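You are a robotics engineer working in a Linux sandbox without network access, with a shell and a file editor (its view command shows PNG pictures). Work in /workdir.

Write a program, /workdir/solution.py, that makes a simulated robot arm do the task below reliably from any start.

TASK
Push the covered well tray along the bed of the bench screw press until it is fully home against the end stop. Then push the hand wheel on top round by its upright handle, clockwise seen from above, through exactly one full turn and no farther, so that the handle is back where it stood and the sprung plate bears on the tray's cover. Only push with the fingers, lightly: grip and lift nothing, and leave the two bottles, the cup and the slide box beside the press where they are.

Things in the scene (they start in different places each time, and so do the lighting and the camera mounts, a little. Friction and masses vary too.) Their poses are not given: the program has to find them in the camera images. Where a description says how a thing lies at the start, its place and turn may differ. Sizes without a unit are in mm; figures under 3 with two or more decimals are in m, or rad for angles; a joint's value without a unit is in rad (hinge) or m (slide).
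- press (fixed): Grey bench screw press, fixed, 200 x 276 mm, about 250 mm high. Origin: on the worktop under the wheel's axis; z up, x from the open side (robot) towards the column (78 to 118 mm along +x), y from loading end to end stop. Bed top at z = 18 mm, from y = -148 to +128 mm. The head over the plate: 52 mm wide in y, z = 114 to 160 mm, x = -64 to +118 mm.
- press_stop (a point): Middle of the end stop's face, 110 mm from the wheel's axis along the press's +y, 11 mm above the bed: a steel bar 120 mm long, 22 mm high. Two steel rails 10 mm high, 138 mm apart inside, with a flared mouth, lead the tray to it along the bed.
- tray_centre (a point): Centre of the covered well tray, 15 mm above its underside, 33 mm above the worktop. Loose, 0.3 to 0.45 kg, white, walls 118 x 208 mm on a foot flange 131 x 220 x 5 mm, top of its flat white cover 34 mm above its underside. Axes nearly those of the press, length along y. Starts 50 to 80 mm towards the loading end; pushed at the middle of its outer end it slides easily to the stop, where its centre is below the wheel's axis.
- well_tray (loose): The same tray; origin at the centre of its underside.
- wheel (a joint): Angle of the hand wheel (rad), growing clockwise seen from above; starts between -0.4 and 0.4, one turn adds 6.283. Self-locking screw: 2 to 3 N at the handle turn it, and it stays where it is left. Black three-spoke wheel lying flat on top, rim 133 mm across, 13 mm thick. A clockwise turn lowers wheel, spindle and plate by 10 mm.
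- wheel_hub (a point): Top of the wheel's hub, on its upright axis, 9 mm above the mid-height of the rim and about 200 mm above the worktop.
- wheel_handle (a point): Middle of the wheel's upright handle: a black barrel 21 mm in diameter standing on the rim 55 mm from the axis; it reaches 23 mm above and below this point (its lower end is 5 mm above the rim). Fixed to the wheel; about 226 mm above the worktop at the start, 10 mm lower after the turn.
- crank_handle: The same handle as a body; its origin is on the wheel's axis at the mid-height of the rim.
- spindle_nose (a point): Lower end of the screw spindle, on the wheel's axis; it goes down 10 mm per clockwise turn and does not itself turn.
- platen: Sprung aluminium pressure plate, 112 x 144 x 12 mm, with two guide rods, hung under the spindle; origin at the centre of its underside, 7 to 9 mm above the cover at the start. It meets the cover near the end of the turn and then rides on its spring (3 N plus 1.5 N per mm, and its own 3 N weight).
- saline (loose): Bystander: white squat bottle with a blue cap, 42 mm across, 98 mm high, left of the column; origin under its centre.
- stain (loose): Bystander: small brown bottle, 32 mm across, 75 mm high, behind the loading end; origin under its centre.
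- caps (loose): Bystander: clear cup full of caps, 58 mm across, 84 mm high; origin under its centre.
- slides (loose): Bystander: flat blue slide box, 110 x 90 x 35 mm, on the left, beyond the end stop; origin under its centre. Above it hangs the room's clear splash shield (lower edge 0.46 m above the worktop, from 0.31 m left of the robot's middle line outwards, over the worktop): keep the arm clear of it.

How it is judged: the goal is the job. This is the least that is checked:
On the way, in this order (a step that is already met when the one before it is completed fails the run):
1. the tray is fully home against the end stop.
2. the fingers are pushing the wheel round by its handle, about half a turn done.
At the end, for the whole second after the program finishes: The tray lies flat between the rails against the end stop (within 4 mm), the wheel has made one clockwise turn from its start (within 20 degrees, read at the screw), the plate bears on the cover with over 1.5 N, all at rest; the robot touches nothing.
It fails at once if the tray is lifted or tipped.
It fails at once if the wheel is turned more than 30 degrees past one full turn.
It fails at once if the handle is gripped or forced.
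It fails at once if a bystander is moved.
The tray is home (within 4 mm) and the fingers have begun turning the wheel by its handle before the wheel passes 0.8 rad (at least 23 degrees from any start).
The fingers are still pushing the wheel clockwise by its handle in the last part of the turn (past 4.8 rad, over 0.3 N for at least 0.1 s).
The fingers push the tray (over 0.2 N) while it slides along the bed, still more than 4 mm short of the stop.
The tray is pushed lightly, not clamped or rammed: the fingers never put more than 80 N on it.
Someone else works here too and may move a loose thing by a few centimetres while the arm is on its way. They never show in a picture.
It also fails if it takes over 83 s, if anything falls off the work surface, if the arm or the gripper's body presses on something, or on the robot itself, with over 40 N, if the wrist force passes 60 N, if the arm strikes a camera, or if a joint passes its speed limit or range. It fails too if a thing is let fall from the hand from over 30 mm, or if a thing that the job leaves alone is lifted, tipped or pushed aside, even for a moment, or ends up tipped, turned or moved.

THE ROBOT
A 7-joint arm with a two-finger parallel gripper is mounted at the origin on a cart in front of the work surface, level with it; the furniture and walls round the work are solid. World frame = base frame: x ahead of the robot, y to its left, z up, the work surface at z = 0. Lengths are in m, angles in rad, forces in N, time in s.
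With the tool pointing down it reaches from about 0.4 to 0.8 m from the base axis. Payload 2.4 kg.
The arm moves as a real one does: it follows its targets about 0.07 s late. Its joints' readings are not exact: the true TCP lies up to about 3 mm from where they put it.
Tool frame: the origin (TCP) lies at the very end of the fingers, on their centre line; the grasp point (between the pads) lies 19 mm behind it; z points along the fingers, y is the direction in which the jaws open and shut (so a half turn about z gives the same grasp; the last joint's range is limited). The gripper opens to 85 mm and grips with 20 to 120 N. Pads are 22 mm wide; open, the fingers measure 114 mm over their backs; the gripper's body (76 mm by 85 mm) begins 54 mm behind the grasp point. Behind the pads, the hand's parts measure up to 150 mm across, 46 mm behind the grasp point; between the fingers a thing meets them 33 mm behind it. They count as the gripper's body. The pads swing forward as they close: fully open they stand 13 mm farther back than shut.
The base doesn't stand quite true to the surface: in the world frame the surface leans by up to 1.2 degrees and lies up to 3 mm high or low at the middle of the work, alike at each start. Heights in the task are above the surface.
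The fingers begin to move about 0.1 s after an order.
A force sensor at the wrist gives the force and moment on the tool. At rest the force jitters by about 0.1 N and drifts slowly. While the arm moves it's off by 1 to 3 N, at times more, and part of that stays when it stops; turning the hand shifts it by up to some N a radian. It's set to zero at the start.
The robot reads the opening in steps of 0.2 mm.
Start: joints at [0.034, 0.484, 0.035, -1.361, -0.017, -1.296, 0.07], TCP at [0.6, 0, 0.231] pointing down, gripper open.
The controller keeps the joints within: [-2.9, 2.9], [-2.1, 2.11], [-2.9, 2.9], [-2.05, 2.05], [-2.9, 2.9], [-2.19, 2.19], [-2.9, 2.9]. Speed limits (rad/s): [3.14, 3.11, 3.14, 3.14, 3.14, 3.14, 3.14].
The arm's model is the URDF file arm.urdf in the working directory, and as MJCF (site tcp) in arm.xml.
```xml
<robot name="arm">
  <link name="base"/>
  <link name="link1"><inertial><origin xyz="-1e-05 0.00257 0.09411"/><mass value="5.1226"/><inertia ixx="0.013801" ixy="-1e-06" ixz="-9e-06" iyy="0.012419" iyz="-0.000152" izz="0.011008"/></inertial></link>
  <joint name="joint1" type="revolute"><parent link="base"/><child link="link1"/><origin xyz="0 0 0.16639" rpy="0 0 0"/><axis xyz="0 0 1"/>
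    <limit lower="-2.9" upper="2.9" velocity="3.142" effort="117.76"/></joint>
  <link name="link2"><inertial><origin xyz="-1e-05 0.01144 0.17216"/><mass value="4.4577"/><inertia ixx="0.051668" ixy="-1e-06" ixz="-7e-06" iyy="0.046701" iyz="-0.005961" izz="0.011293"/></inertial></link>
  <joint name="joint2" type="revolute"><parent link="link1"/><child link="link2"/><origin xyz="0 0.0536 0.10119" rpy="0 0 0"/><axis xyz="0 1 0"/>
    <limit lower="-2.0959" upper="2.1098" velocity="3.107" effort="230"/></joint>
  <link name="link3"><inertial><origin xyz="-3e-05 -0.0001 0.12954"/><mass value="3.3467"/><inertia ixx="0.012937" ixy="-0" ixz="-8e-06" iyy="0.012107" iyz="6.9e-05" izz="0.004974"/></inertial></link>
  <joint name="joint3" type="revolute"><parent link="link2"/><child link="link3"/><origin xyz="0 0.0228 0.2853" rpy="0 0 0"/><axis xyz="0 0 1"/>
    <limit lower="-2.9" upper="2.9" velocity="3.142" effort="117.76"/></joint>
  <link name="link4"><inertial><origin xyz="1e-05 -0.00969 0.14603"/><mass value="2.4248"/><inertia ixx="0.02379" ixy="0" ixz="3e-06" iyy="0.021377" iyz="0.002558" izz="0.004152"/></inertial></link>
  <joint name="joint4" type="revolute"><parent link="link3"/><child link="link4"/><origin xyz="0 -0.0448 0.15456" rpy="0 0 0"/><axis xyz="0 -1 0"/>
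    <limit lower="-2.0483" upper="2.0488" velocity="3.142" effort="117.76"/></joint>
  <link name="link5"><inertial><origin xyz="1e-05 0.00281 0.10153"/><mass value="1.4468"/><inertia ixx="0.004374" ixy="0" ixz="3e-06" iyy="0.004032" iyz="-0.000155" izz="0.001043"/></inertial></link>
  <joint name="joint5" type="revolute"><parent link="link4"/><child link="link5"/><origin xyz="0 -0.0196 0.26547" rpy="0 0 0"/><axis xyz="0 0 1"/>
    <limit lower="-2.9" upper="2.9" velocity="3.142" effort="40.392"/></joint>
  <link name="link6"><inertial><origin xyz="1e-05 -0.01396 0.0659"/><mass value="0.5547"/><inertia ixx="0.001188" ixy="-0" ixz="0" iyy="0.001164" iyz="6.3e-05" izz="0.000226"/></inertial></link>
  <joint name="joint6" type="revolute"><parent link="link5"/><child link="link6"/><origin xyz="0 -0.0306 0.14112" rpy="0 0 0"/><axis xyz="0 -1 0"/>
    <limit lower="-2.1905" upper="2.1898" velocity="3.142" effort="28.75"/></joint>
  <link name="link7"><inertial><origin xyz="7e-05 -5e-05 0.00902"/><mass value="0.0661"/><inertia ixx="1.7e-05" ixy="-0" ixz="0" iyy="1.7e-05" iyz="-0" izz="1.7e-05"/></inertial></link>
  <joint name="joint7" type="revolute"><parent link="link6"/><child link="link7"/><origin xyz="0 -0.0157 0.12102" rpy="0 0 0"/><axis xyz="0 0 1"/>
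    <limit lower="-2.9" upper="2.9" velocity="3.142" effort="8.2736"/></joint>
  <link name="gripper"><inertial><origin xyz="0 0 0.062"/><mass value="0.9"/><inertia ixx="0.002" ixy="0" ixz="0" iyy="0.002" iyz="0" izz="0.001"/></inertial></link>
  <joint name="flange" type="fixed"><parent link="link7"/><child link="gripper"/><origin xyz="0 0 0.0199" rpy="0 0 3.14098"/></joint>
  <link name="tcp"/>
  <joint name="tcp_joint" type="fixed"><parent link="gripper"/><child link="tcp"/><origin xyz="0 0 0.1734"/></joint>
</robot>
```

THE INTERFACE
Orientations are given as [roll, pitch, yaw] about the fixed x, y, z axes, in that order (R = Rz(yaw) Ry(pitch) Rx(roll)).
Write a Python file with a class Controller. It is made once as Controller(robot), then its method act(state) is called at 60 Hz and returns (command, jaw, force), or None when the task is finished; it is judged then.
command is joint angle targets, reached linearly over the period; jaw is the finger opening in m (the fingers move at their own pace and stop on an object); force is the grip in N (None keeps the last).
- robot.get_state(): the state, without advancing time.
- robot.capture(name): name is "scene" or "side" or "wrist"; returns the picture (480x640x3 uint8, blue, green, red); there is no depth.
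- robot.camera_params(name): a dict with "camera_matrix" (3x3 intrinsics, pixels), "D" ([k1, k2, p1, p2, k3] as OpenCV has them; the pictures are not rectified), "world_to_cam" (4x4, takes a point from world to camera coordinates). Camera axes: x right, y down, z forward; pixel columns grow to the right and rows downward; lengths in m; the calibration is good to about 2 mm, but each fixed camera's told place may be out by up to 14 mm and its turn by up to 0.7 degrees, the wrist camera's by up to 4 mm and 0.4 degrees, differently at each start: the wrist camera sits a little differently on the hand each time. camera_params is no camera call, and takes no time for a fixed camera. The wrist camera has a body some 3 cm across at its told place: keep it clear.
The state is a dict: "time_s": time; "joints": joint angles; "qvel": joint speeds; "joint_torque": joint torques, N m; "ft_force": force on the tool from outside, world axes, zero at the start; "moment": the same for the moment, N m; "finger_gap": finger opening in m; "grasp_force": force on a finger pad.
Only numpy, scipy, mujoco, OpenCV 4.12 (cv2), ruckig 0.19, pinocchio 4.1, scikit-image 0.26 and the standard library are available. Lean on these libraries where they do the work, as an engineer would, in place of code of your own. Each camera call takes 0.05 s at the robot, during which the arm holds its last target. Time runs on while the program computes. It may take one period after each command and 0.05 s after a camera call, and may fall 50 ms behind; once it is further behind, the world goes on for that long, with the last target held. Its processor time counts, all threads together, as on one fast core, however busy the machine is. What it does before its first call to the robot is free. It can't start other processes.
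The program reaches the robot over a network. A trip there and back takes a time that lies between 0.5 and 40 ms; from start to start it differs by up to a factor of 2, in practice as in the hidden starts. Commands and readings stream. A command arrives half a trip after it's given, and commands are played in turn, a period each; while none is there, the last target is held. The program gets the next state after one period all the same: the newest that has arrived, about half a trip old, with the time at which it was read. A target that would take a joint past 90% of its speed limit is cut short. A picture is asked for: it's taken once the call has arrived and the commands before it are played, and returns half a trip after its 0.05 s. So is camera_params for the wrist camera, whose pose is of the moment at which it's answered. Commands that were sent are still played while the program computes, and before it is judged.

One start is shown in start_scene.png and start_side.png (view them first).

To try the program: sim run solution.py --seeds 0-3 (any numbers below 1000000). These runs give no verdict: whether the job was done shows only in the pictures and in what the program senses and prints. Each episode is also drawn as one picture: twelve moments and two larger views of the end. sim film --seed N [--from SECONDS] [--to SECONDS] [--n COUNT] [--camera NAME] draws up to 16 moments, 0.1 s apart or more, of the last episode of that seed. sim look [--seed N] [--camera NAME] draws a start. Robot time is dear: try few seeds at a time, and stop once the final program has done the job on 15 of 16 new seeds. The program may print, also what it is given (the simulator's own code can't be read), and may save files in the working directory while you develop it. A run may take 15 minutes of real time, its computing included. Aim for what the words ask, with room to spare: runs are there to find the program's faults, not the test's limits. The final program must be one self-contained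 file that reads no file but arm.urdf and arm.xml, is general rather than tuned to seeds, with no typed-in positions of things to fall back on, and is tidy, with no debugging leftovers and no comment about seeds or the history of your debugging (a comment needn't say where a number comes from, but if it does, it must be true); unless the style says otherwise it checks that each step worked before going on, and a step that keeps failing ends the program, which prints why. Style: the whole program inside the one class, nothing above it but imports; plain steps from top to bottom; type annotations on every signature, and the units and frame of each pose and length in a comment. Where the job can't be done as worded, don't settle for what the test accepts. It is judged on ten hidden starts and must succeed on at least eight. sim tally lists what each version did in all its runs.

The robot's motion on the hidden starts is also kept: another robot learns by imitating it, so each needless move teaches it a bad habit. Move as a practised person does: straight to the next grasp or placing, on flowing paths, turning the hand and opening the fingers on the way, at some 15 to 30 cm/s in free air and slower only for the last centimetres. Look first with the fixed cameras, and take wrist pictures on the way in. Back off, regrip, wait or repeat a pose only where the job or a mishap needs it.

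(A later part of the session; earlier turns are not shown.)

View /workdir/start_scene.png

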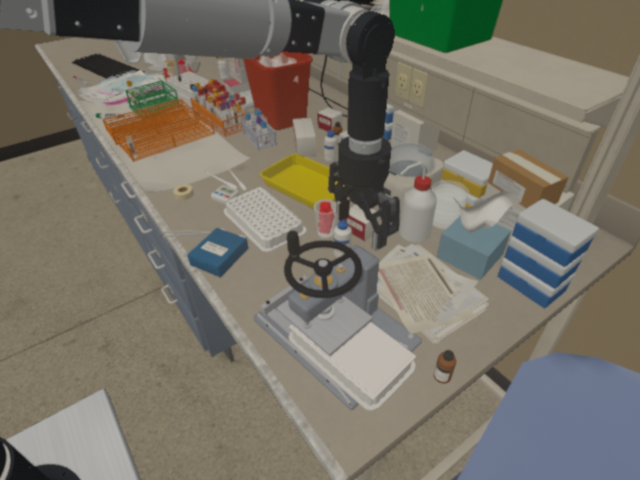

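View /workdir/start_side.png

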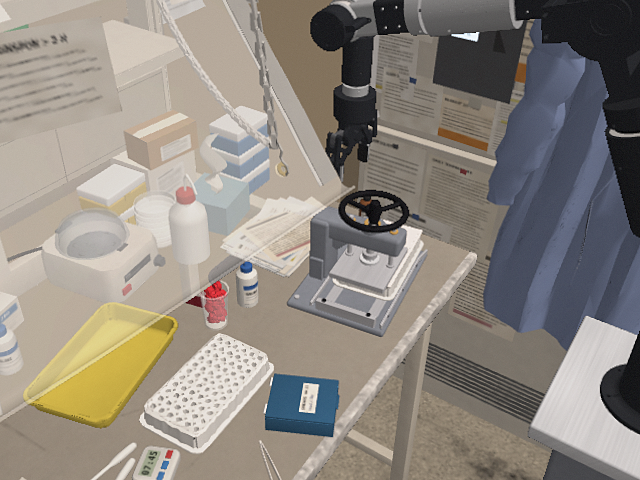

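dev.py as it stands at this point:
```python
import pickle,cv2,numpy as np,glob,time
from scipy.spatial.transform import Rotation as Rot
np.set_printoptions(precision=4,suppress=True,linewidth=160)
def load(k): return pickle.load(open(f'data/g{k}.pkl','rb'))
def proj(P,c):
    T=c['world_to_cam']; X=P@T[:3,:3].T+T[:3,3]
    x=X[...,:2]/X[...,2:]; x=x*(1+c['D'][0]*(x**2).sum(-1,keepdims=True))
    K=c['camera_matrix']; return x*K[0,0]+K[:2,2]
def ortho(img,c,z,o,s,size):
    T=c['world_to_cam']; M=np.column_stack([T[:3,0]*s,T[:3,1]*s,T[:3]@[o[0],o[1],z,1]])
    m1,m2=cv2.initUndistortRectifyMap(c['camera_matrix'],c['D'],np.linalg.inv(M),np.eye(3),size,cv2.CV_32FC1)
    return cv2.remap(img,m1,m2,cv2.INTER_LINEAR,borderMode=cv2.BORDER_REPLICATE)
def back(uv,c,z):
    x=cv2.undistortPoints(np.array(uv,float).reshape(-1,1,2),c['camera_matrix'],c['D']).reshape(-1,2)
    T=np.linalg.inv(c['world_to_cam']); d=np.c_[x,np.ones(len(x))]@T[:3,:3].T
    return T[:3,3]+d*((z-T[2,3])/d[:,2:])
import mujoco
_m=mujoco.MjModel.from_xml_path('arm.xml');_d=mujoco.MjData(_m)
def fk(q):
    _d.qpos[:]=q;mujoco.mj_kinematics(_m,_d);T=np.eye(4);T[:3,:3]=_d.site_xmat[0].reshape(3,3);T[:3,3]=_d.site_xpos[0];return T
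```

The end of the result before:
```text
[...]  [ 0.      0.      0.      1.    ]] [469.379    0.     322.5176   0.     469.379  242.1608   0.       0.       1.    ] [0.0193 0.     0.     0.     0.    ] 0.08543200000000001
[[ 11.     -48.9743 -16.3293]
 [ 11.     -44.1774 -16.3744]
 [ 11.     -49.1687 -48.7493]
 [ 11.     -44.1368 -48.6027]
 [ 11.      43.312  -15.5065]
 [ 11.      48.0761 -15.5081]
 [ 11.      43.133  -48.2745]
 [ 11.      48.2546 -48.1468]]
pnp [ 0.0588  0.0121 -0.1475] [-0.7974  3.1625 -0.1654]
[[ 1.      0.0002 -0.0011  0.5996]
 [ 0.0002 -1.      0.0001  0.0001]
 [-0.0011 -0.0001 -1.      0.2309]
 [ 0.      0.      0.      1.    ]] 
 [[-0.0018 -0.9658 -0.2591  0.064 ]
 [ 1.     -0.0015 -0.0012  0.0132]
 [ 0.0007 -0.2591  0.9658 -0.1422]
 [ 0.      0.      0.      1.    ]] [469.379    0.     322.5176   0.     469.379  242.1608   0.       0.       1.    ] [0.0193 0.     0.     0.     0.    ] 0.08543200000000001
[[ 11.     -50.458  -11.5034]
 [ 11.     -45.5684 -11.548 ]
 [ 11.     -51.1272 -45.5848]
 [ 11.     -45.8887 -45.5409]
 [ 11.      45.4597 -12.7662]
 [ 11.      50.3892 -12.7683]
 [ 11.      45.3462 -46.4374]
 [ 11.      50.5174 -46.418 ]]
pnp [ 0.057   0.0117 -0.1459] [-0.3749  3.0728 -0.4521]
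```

```bash
cd /workdir; python - <<'E'
from dev import *
ims=[]
for k in (4,2):
    d=load(k)
    for z in (.018,):
        O=ortho(d['wrist'][0],d['wrist'][1],z,(.40,-.2),.0004,(750,1000)); ims.append(O)
cv2.imwrite('pics/z.png',np.hstack(ims))
d=load(4);c=d['wrist'][1]
f=lambda p,z:back(np.array(p)/1.6,c,z)*1000
print('base',f([(203,183),(775,250)],.018))
print('plate',f([(277,352),(616,387),(268,594)],.072))
print('cover',f([(516,366),(831,399)],.052))
print('stop',f([(188,319),(212,321)],.040))
print('hub',f([(386,677)],.200))
print('rim',f([(400,432),(400,480),(625,650),(583,650)],.191))
d=load(1);c=d['wrist'][1]
f=lambda p,z:back((np.array(p)-[1024,0])/1.6,c,z)*1000
print('plate',f([(1443,346),(1484,590)],.072))
print('cover',f([(1673,303),(1440,335),(1682,548),(1484,577)],.052))
print('base',f([(1594,168),(1340,208),(1635,570)],.018))
E
```

View /workdir/pics/z.png

```text
base [[ 664.4117  129.3718   18.    ]
 [ 634.0833 -133.2753   18.    ]]
plate [[597.7296  85.0441  72.    ]
 [582.7093 -54.2409  72.    ]
 [487.1343  98.2183  72.    ]]
cover [[ 586.9433  -12.738    52.    ]
 [ 571.696  -152.2448   52.    ]]
stop [[605.8201 133.7909  40.    ]
 [604.9167 123.2296  40.    ]]
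hub [[537.5326  21.7155 200.    ]]
rim [[602.9103  16.7089 191.    ]
 [589.8022  17.2493 191.    ]
 [539.4631 -42.8963 191.    ]
 [539.4543 -31.297  191.    ]]
plate [[600.181   26.8942  72.    ]
 [488.829   12.4304  72.    ]]
cover [[614.6543 -69.8849  52.    ]
 [600.839   30.6824  52.    ]
 [499.1118 -79.1974  52.    ]
 [484.0811  13.9888  52.    ]]
base [[670.9779 -37.3147  18.    ]
 [653.4601  78.9959  18.    ]
 [469.0528 -62.2231  18.    ]]
```

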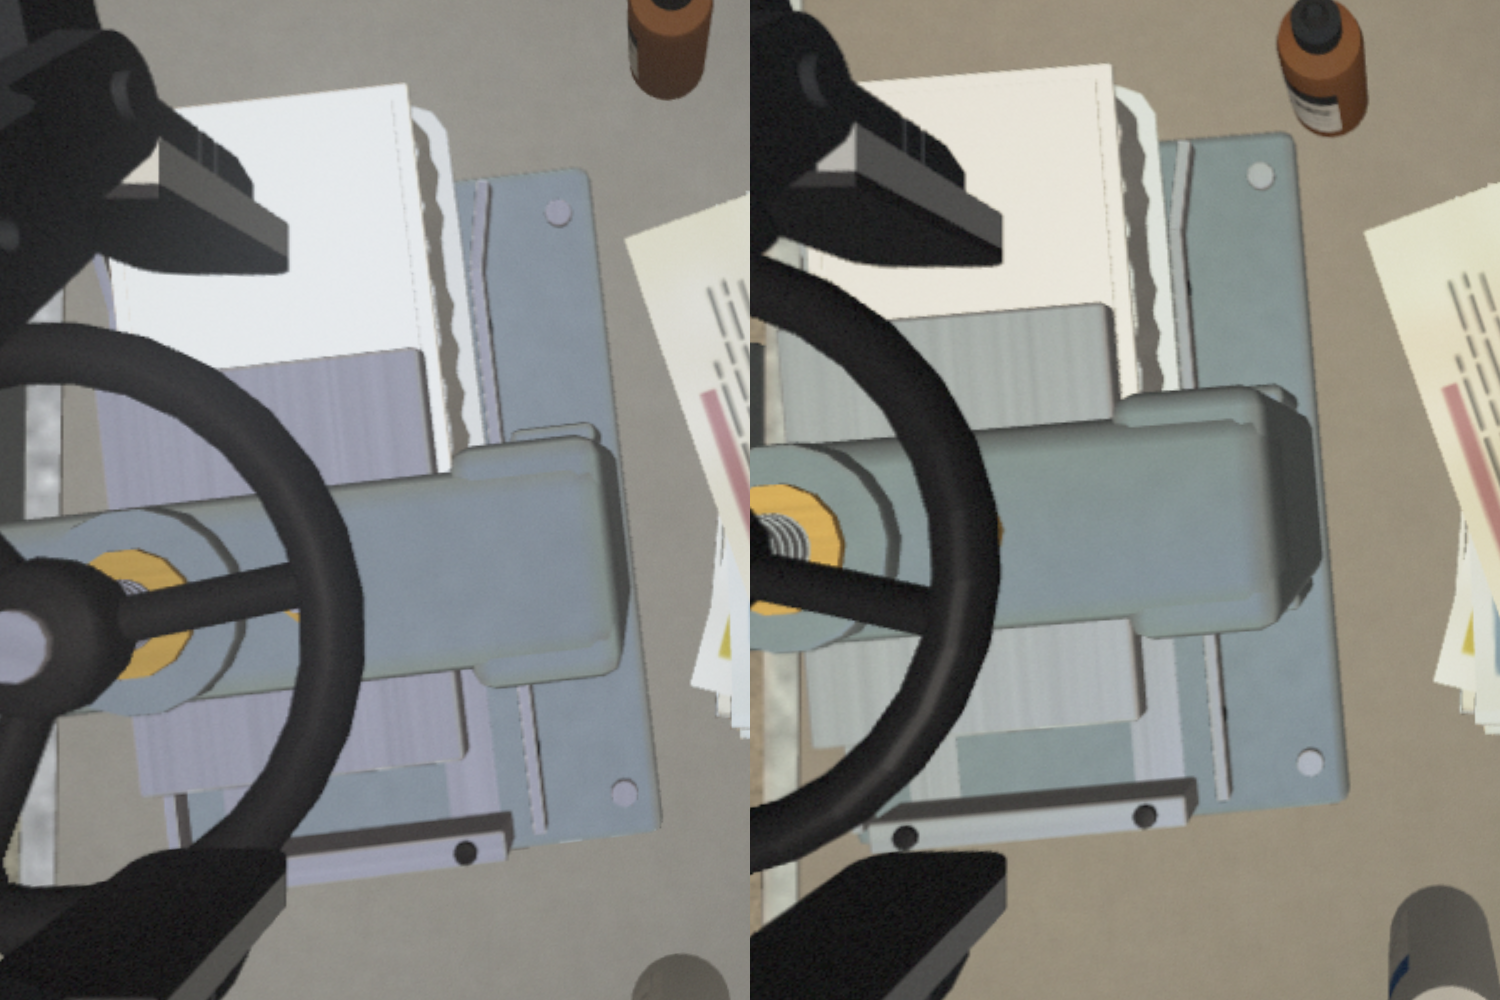

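```bash
cd /workdir; cat > vis.py <<'E'
from dev import *
cv2.setNumThreads(1)
def pose(xyz=(0,0,0),rv=(0,0,0)):
    T=np.eye(4);T[:3,:3]=Rot.from_rotvec(rv).as_matrix();T[:3,3]=xyz;return T
def line(a,b,pol=0,r=0,step=5):
    a=np.array(a,float);b=np.array(b,float);L=np.linalg.norm(b-a);n=max(2,int(L/step))
    p=a+(b-a)*((np.arange(n)+.5)/n)[:,None]
    return np.c_[p/1000,np.tile((b-a)/L,(n,1)),np.full(n,r/1000),np.full(n,pol)]
def rim(R=60,r=6.5,z=191):
    a=np.linspace(0,2*np.pi,60,endpoint=False);p=np.c_[R*np.cos(a),R*np.sin(a),0*a+z]/1000;t=np.c_[-np.sin(a),np.cos(a),0*a]
    return np.vstack([np.c_[p,s*t,0*a+r/1000,0*a+1] for s in(1,-1)])
def rect(x0,x1,y0,y1,z,pol=0):
    c=[(x0,y0,z),(x1,y0,z),(x1,y1,z),(x0,y1,z)]
    return [line(c[i],c[(i+1)%4],pol) for i in range(4)]
BOX=np.array([[-64,-26,114,118,26,160],[78,-33,18,118,33,160],[-56,-72,60,56,72,72],[-60,110,18,60,122,40],[-59,-184,23,59,54,52],[-82,-148,0,118,128,18]])/1000
def visible(E,eye,BOX=BOX):
    p=E[:,None,:3];d=(eye-p)
    t0=(BOX[:,:3]+.001-p)/d;t1=(BOX[:,3:]-.001-p)/d
    near=np.minimum(t0,t1).max(2);far=np.maximum(t0,t1).min(2)
    return ~((near<far)&(far>0)).any(1)
def edges_px(E,T,c):
    # T: model->cam
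    P=E[:,:3]@T[:3,:3].T+T[:3,3];t=E[:,3:6]@T[:3,:3].T
    n=np.cross(P,t);n/=np.linalg.norm(n,axis=1,keepdims=True)
    P=P+n*E[:,6:7]
    uv,J=cv2.projectPoints(P,np.zeros(3),np.zeros(3),c['camera_matrix'],c['D'])
    n2=np.cross(P,t)[:,:2];n2/=np.linalg.norm(n2,axis=1,keepdims=True)
    return P,uv[:,0],n2,J.reshape(len(P),2,-1)[:,:,3:6]
def prep(img): return cv2.GaussianBlur(np.log(img.astype(np.float32)+20),(0,0),.7)
def samp(I,uv): return cv2.remap(I,uv.astype(np.float32),None,cv2.INTER_LINEAR,borderMode=cv2.BORDER_REPLICATE)
def contrast(I,uv,n,pol,h):
    d=samp(I,uv+h*n)-samp(I,uv-h*n)
    return np.where(pol==0,np.sqrt((d*d).mean(-1)),pol*d.mean(-1))
def fit(I,c,E,T0,sig,reaches=(8,5,3,2),verbose=False):
    T=T0.copy();x=np.zeros(6)
    for reach in reaches:
        P,uv,n,J=edges_px(E,T,c)
        s=np.arange(-reach,reach+.1,.25)
        g=contrast(I,uv[:,None]+s[:,None]*n[:,None],n[:,None],E[:,7:],.8)
        k=(g*np.exp(-.5*(s/reach)**2*0.5)).argmax(1);e=s[k];gm=g.max(1)
        ok=(gm>.03)&(k>0)&(k<len(s)-1)
        a=np.einsum('ni,nij->nj',n,J)@T[:3,:3];pm=(P-T[:3,3])@T[:3,:3]
        A=np.c_[a,np.cross(pm,a)]
        dx=np.zeros(6)
        for it in range(8):
            r=e-A@dx;w=ok/(1+(r/(reach/4))**2)**2*.3
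            dx=np.linalg.solve(A.T@(A*w[:,None])+np.diag(1/sig**2),A.T@(w*e)-x/sig**2)
        x+=dx;T=T0@pose(x[:3],x[3:])
    return T,e-A@dx,ok,x
def draw(img,c,E,T,f=2,col=None):
    o=cv2.resize(img,None,fx=f,fy=f,interpolation=cv2.INTER_CUBIC) if img.shape[0]==480 else img
    _,uv,n,_=edges_px(E,T,c)
    for i,u in enumerate(uv): cv2.circle(o,tuple(int(v) for v in ((u+.5)*f-.5)*16),20,(0,255,0) if col is None or col[i] else (0,0,255),-1,cv2.LINE_AA,4)
    return o
def score(I,c,E,Ts,h):
    out=[]
    for T in Ts:
        _,uv,n,_=edges_px(E,T,c)
        out.append(np.tanh(contrast(I,uv[None],n[None],E[:,7],h)/.3).mean())
    return np.array(out)
def ringxy(I,c):
    s=.002;o=(.3,-.4);yy,xx=np.mgrid[-42:43,-42:43]*s; r=np.hypot(xx,yy)
    tpl=-(abs(r-.060)<.008).astype(np.float32)
    m=cv2.matchTemplate(ortho(I.mean(2),c,.191,o,s,(300,400)),tpl,cv2.TM_CCOEFF_NORMED)
    return np.array(o)+(np.array(cv2.minMaxLoc(m)[3])+42)*s
parts=dict(rim=rim())
for nm,r in dict(base=rect(-82,118,-148,128,18),plate=rect(-56,56,-72,72,72),stop=rect(-60,60,110,122,40)).items():
    for s,e in zip(('y-','x+','y+','x-'),r): parts[nm+s]=e
parts['coverx+']=line((59,-150,52),(59,20,52),-1);parts['coverx-']=line((-59,20,52),(-59,-150,52),-1)
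E=np.vstack(list(parts.values()));names=np.concatenate([[k]*len(v) for k,v in parts.items()])
if __name__=='__main__':
  rows=[];res={}
  for k in range(6):
    d=load(k);row=[];W=[]
    for nm in('scene','side'):
        img,c=d[nm];I=prep(img);xy=ringxy(I,c);C=c['world_to_cam']
        T=C@pose([*xy,0]);v=visible(E,np.linalg.inv(T)[:3,3])
        yaws=np.radians(np.arange(-45,46,1.5));sc=score(I,c,E[v],[T@pose(rv=(0,0,y)) for y in yaws],2)
        T=T@pose(rv=(0,0,yaws[sc.argmax()]));v=visible(E,np.linalg.inv(T)[:3,3])
        T,r,ok,x=fit(I,c,E[v],T,np.array([.01,.01,.01,.015,.015,.03]),(4,3,2,2))
        w=np.linalg.inv(C)@T;W.append(w);print(k,nm,w[:3,3],np.degrees(Rot.from_matrix(w[:3,:3]).as_rotvec()),np.degrees(yaws[sc.argmax()]),(ok&(abs(r)<1)).mean())
        o=draw(img,c,E[v],T,3,ok&(abs(r)<1));u=proj(w[:3,3]+[0,0,.08],c).astype(int)*3;row.append(o[u[1]-320:u[1]+320,u[0]-320:u[0]+320])
    img,c=d['wrist'];I=prep(img);C=c['world_to_cam']
    xy=(W[0][:2,3]+W[1][:2,3])/2;yaw=np.mean([np.arctan2(w[1,0],w[0,0]) for w in W])
    T=C@pose([*xy,0],(0,0,yaw));v=visible(E,np.linalg.inv(T)[:3,3])
    Ts=[T@pose((a,b,0)) for a in np.arange(-.021,.022,.003) for b in np.arange(-.021,.022,.003)]
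    sc=score(I,c,E[v],Ts,6);T=Ts[sc.argmax()];v=visible(E,np.linalg.inv(T)[:3,3])
    T,r,ok,x=fit(I,c,E[v],T,np.array([.01,.01,.01,.015,.015,.03]),(12,8,5,3,3))
    w=np.linalg.inv(C)@T;print(k,'wrist',w[:3,3],np.degrees(Rot.from_matrix(w[:3,:3]).as_rotvec()),(ok&(abs(r)<1)).mean())
    row.append(cv2.resize(draw(img,c,E[v],T,2,ok&(abs(r)<1)),(853,640),interpolation=cv2.INTER_AREA));rows.append(np.hstack(row))
  cv2.imwrite('pics/a.png',np.vstack(rows[:3]));cv2.imwrite('pics/b.png',np.vstack(rows[3:]))
E
python vis.py
```

View /workdir/pics/a.png

```text
0 scene [0.5255 0.0737 0.0055] [0.1329 0.3028 5.0804] 4.5 0.7563025210084033
0 side [ 0.5127  0.0936 -0.0056] [0.4005 0.3782 8.1615] 7.499999999999999 0.8110831234256927
0 wrist [0.5195 0.0739 0.0002] [0.1776 0.5117 9.2459] 0.4575342465753425
1 scene [0.5401 0.0821 0.0033] [-0.2426  0.3985  7.2556] 6.000000000000001 0.7604456824512534
1 side [ 0.531   0.0857 -0.0003] [0.0504 0.6421 7.6569] 7.499999999999999 0.8866498740554156
1 wrist [0.5344 0.0905 0.0001] [-0.0505  0.3087  8.4336] 0.4923547400611621
2 scene [0.5065 0.0124 0.001 ] [ 0.0078  0.5761 -5.1154] -6.000000000000001 0.7971428571428572
2 side [ 0.5252  0.0286 -0.0008] [ 0.3391  0.5585 -4.7647] -4.5 0.8484848484848485
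2 wrist [ 0.5122  0.006  -0.0025] [-0.1838 -0.2279 -4.861 ] 0.5759162303664922
3 scene [0.499  0.0732 0.0004] [-0.4978  0.1198  1.3989] 1.5000000000000002 0.7620396600566572
3 side [0.5034 0.0749 0.009 ] [-0.0559  0.46    0.6459] 0.0 0.8383838383838383
3 wrist [0.5018 0.0758 0.0023] [-0.2711  0.466   1.9119] 0.4868421052631579
4 scene [0.5239 0.0241 0.0024] [-0.1982  0.9889 -6.8535] -7.499999999999999 0.8387978142076503
4 side [ 0.5281  0.03   -0.0028] [ 0.0122  1.0114 -7.1395] -9.0 0.8295739348370927
4 wrist [ 0.5334  0.0227 -0.0052] [-0.0065  0.3253 -7.0839] 0.5154639175257731
5 scene [0.5295 0.0682 0.0037] [-0.5728  0.7224 -0.0427] -1.5000000000000002 0.8441926345609065
5 side [0.5311 0.0828 0.0025] [0.2666 0.3444 0.2693] 0.0 0.8712121212121212
5 wrist [ 0.536   0.0731 -0.0036] [-0.1192 -0.0299  0.0103] 0.5544041450777202
```

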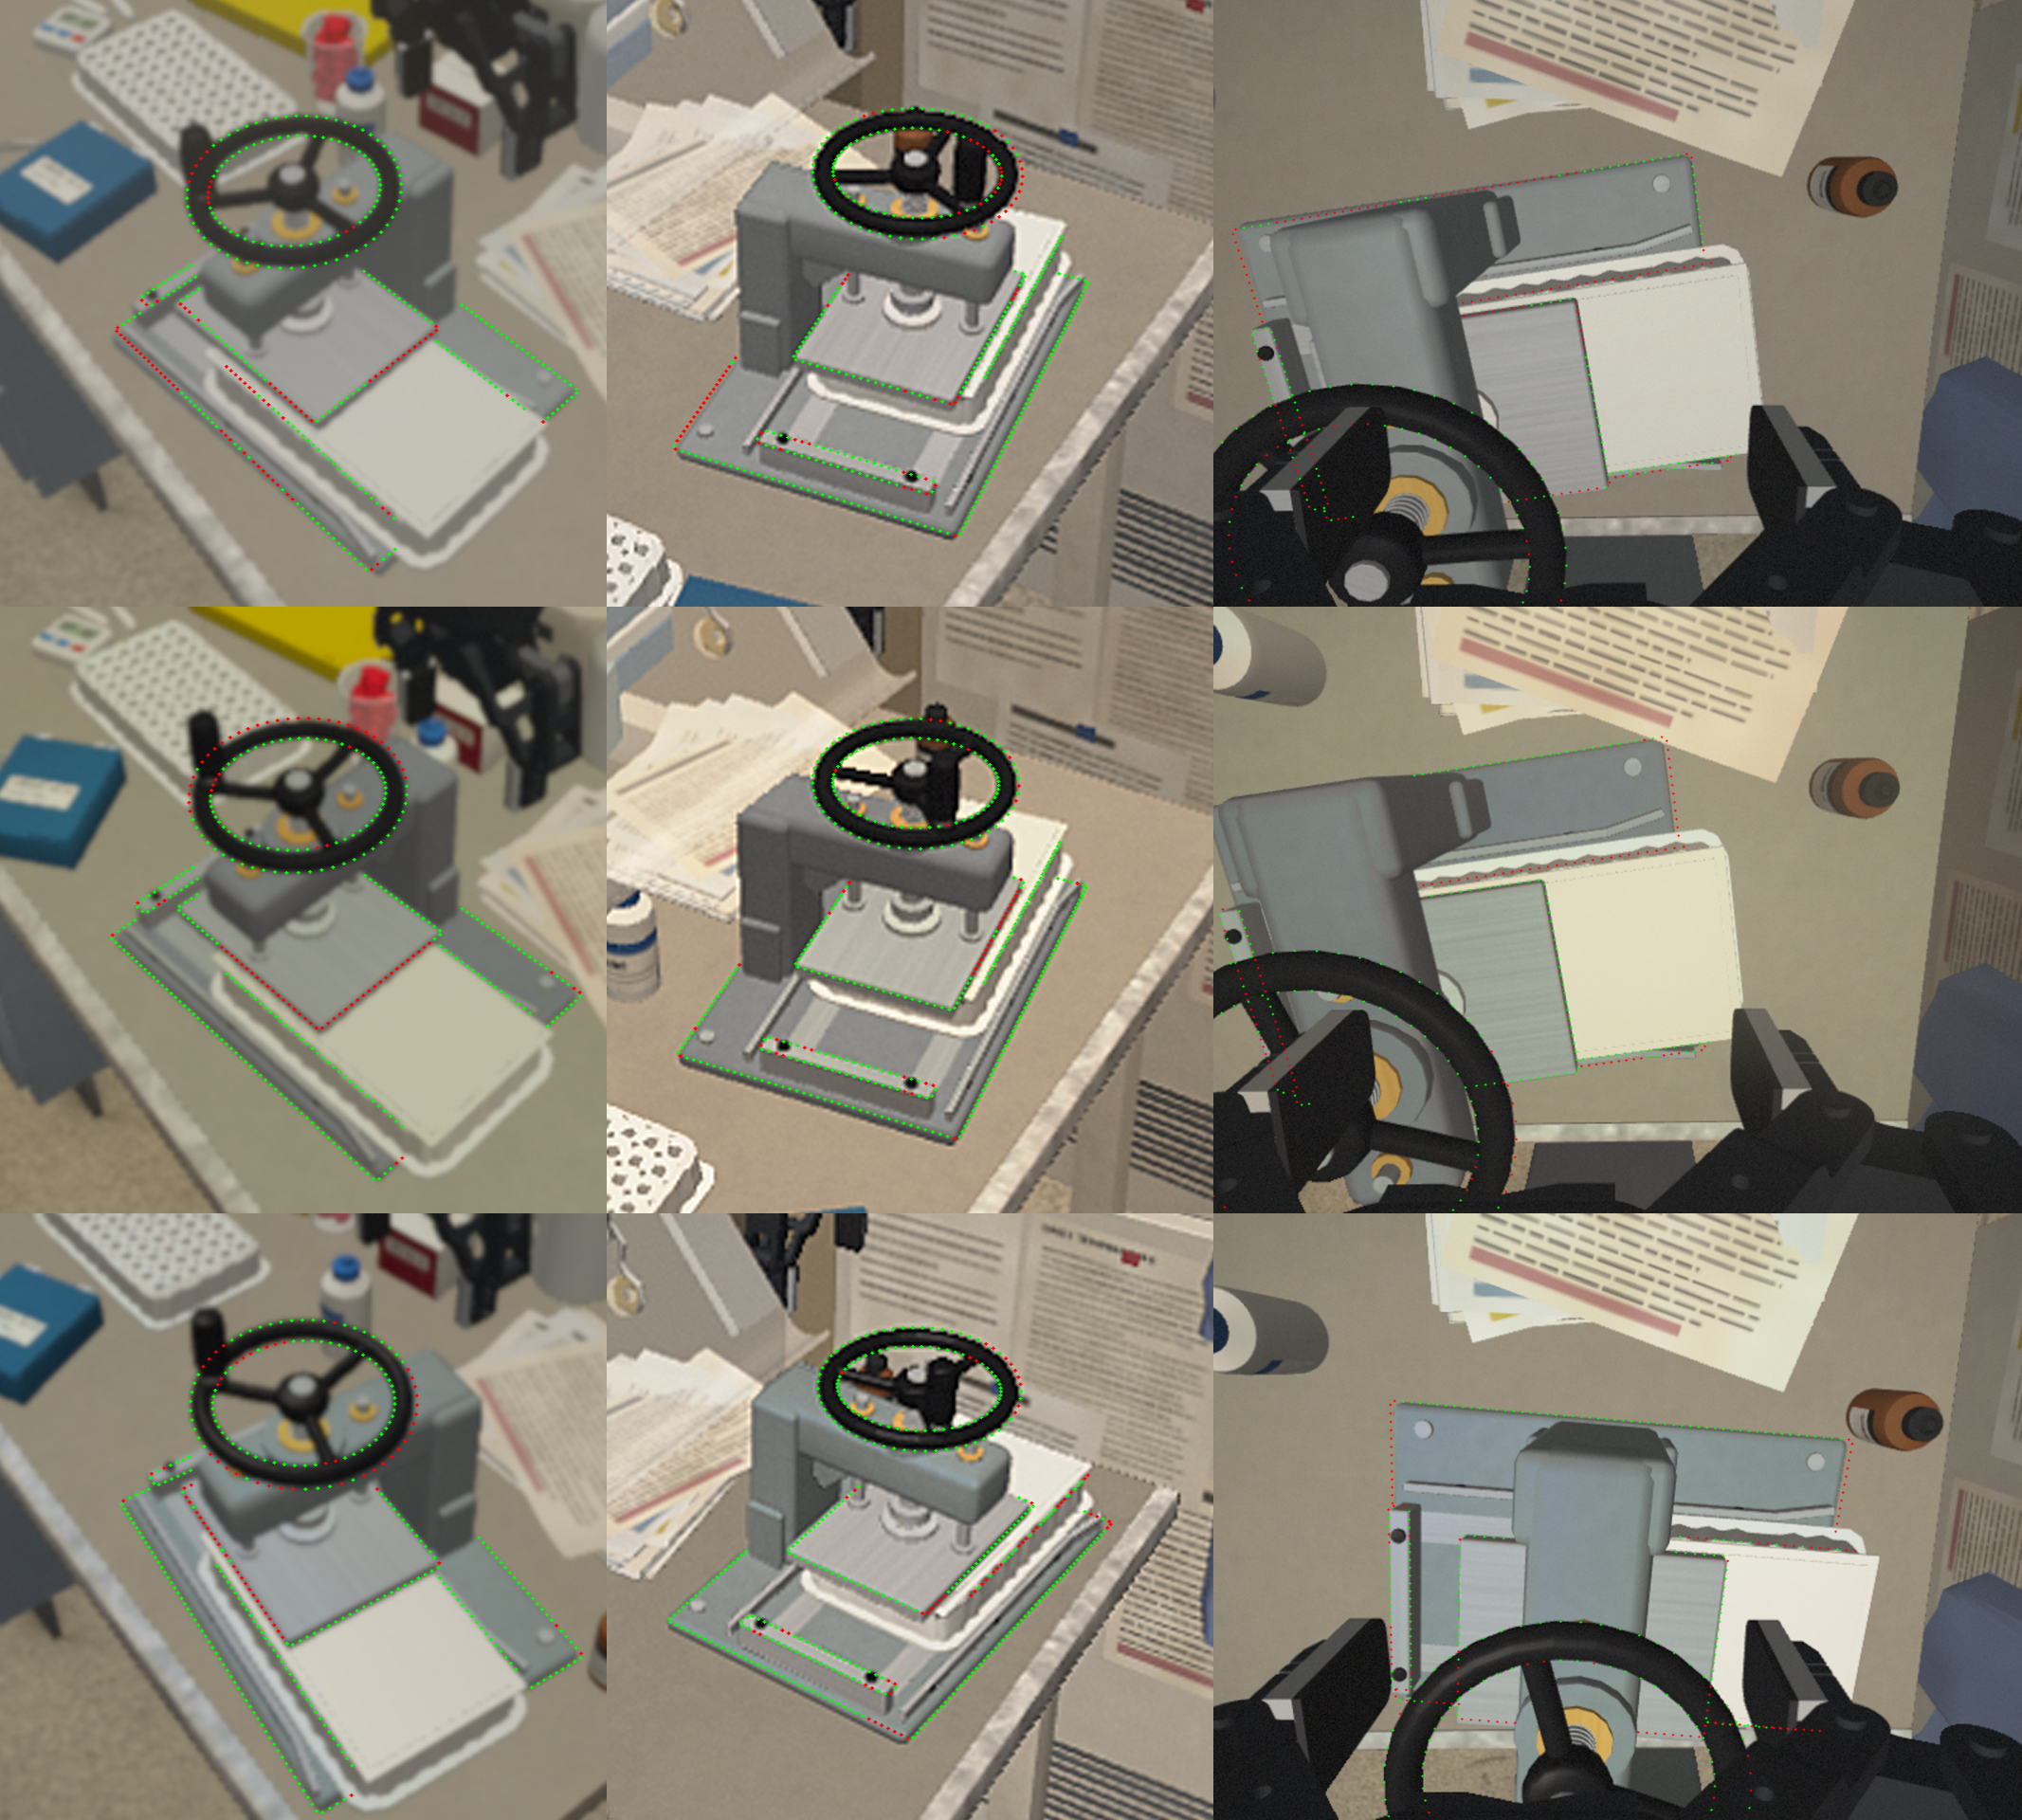

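```bash
cd /workdir; cat > ba.py <<'E'
from vis import *
from scipy.optimize import least_squares
def prep(img): return cv2.GaussianBlur(img.astype(np.float32)/128,(0,0),.7)
P0=dict(bx0=-81,bx1=118,by0=-146,by1=126,bz=14,px=56,py=72,pz=71,sy0=110,sy1=121,sz=40,R=60,r=6.5)
def L(a,b,n,pol=0):
    return line(a,b,pol,step=np.linalg.norm(np.subtract(a,b))/(n+.5))
def model(p):
    g=type('o',(),p);parts=dict(rim=rim(g.R,g.r))
    parts['bx+']=L((g.bx1,-140,g.bz),(g.bx1,120,g.bz),50)
    parts['by+']=L((110,g.by1,g.bz),(-75,g.by1,g.bz),35)
    parts['by-']=L((70,g.by0,g.bz),(112,g.by0,g.bz),10)
    parts['bx-']=L((g.bx0,-140,g.bz),(g.bx0,120,g.bz),50)
    parts['px+']=L((g.px,-68,g.pz),(g.px,68,g.pz),27);parts['px-']=L((-g.px,-68,g.pz),(-g.px,68,g.pz),27)
    parts['py+']=L((-52,g.py,g.pz),(52,g.py,g.pz),20);parts['py-']=L((-52,-g.py,g.pz),(52,-g.py,g.pz),20)
    parts['sy0']=L((-56,g.sy0,g.sz),(56,g.sy0,g.sz),20);parts['sy1']=L((-56,g.sy1,g.sz),(56,g.sy1,g.sz),20)
    return np.vstack(list(parts.values())),np.concatenate([[k]*len(v) for k,v in parts.items()])
init={0:(.5195,.0739,9),1:(.5344,.0905,8.4),2:(.5122,.006,-4.9),3:(.5018,.0758,1.9),4:(.5334,.0227,-7.1),5:(.536,.0731,0)}
if __name__=='__main__':
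  # unwrapped profiles across every edge, in wrist views
  E,names=model(P0);out=[]
  for k in range(6):
    d=load(k);img,c=d['wrist'];I=prep(img);C=c['world_to_cam'];T=C@pose([*init[k][:2],0],(0,0,np.radians(init[k][2])))
    v=visible(E,np.linalg.inv(T)[:3,3],BOX[:5])
    T,r,ok,x=fit(I,c,E[v],T,np.array([.01,.01,.01,.015,.015,.03]),(12,8,5,3,3))
    w=np.linalg.inv(C)@T;print(k,w[:3,3],np.degrees(Rot.from_matrix(w[:3,:3]).as_rotvec()))
    _,uv,n,_=edges_px(E[v],T,c);s=np.arange(-12,12.1,.25)
    S=samp(img,uv[:,None]+s[:,None]*n[:,None]);full=np.zeros((len(E),len(s),3),np.uint8);full[v]=S
    full[::2,48]=(0,255,0);full[np.r_[False,names[1:]!=names[:-1]]]=(0,0,255)
    out.append(full)
  cv2.imwrite('pics/a.png',cv2.resize(np.hstack(out),None,fx=2.5,fy=4,interpolation=cv2.INTER_NEAREST))
  print(list(dict.fromkeys(names)))
E
python ba.py; python - <<'E'
from dev import *
a=load(0)['wrist'][0];b=load(3)['wrist'][0]
cv2.imwrite('pics/b.png',np.vstack([cv2.resize(a[110:350,0:460],None,fx=4,fy=4,interpolation=cv2.INTER_CUBIC),cv2.resize(b[150:350,0:460],None,fx=4,fy=4,interpolation=cv2.INTER_CUBIC)]))
E
```

View /workdir/pics/a.png

View /workdir/pics/b.png

```text
0 [0.5187 0.0743 0.0002] [0.27   0.7017 9.8897]
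1 [0.5345 0.0902 0.0019] [-0.0448  0.5337  8.3837]
2 [ 0.5119  0.0061 -0.0013] [-0.0448  0.0054 -4.8046]
3 [0.5016 0.0763 0.0027] [0.0629 0.4474 1.9258]
4 [ 0.5342  0.0226 -0.0044] [-0.023   0.2021 -6.5326]
5 [ 0.536   0.0733 -0.0036] [-0.045  -0.0263  0.0061]
[np.str_('rim'), np.str_('bx+'), np.str_('by+'), np.str_('by-'), np.str_('bx-'), np.str_('px+'), np.str_('px-'), np.str_('py+'), np.str_('py-'), np.str_('sy0'), np.str_('sy1')]
```

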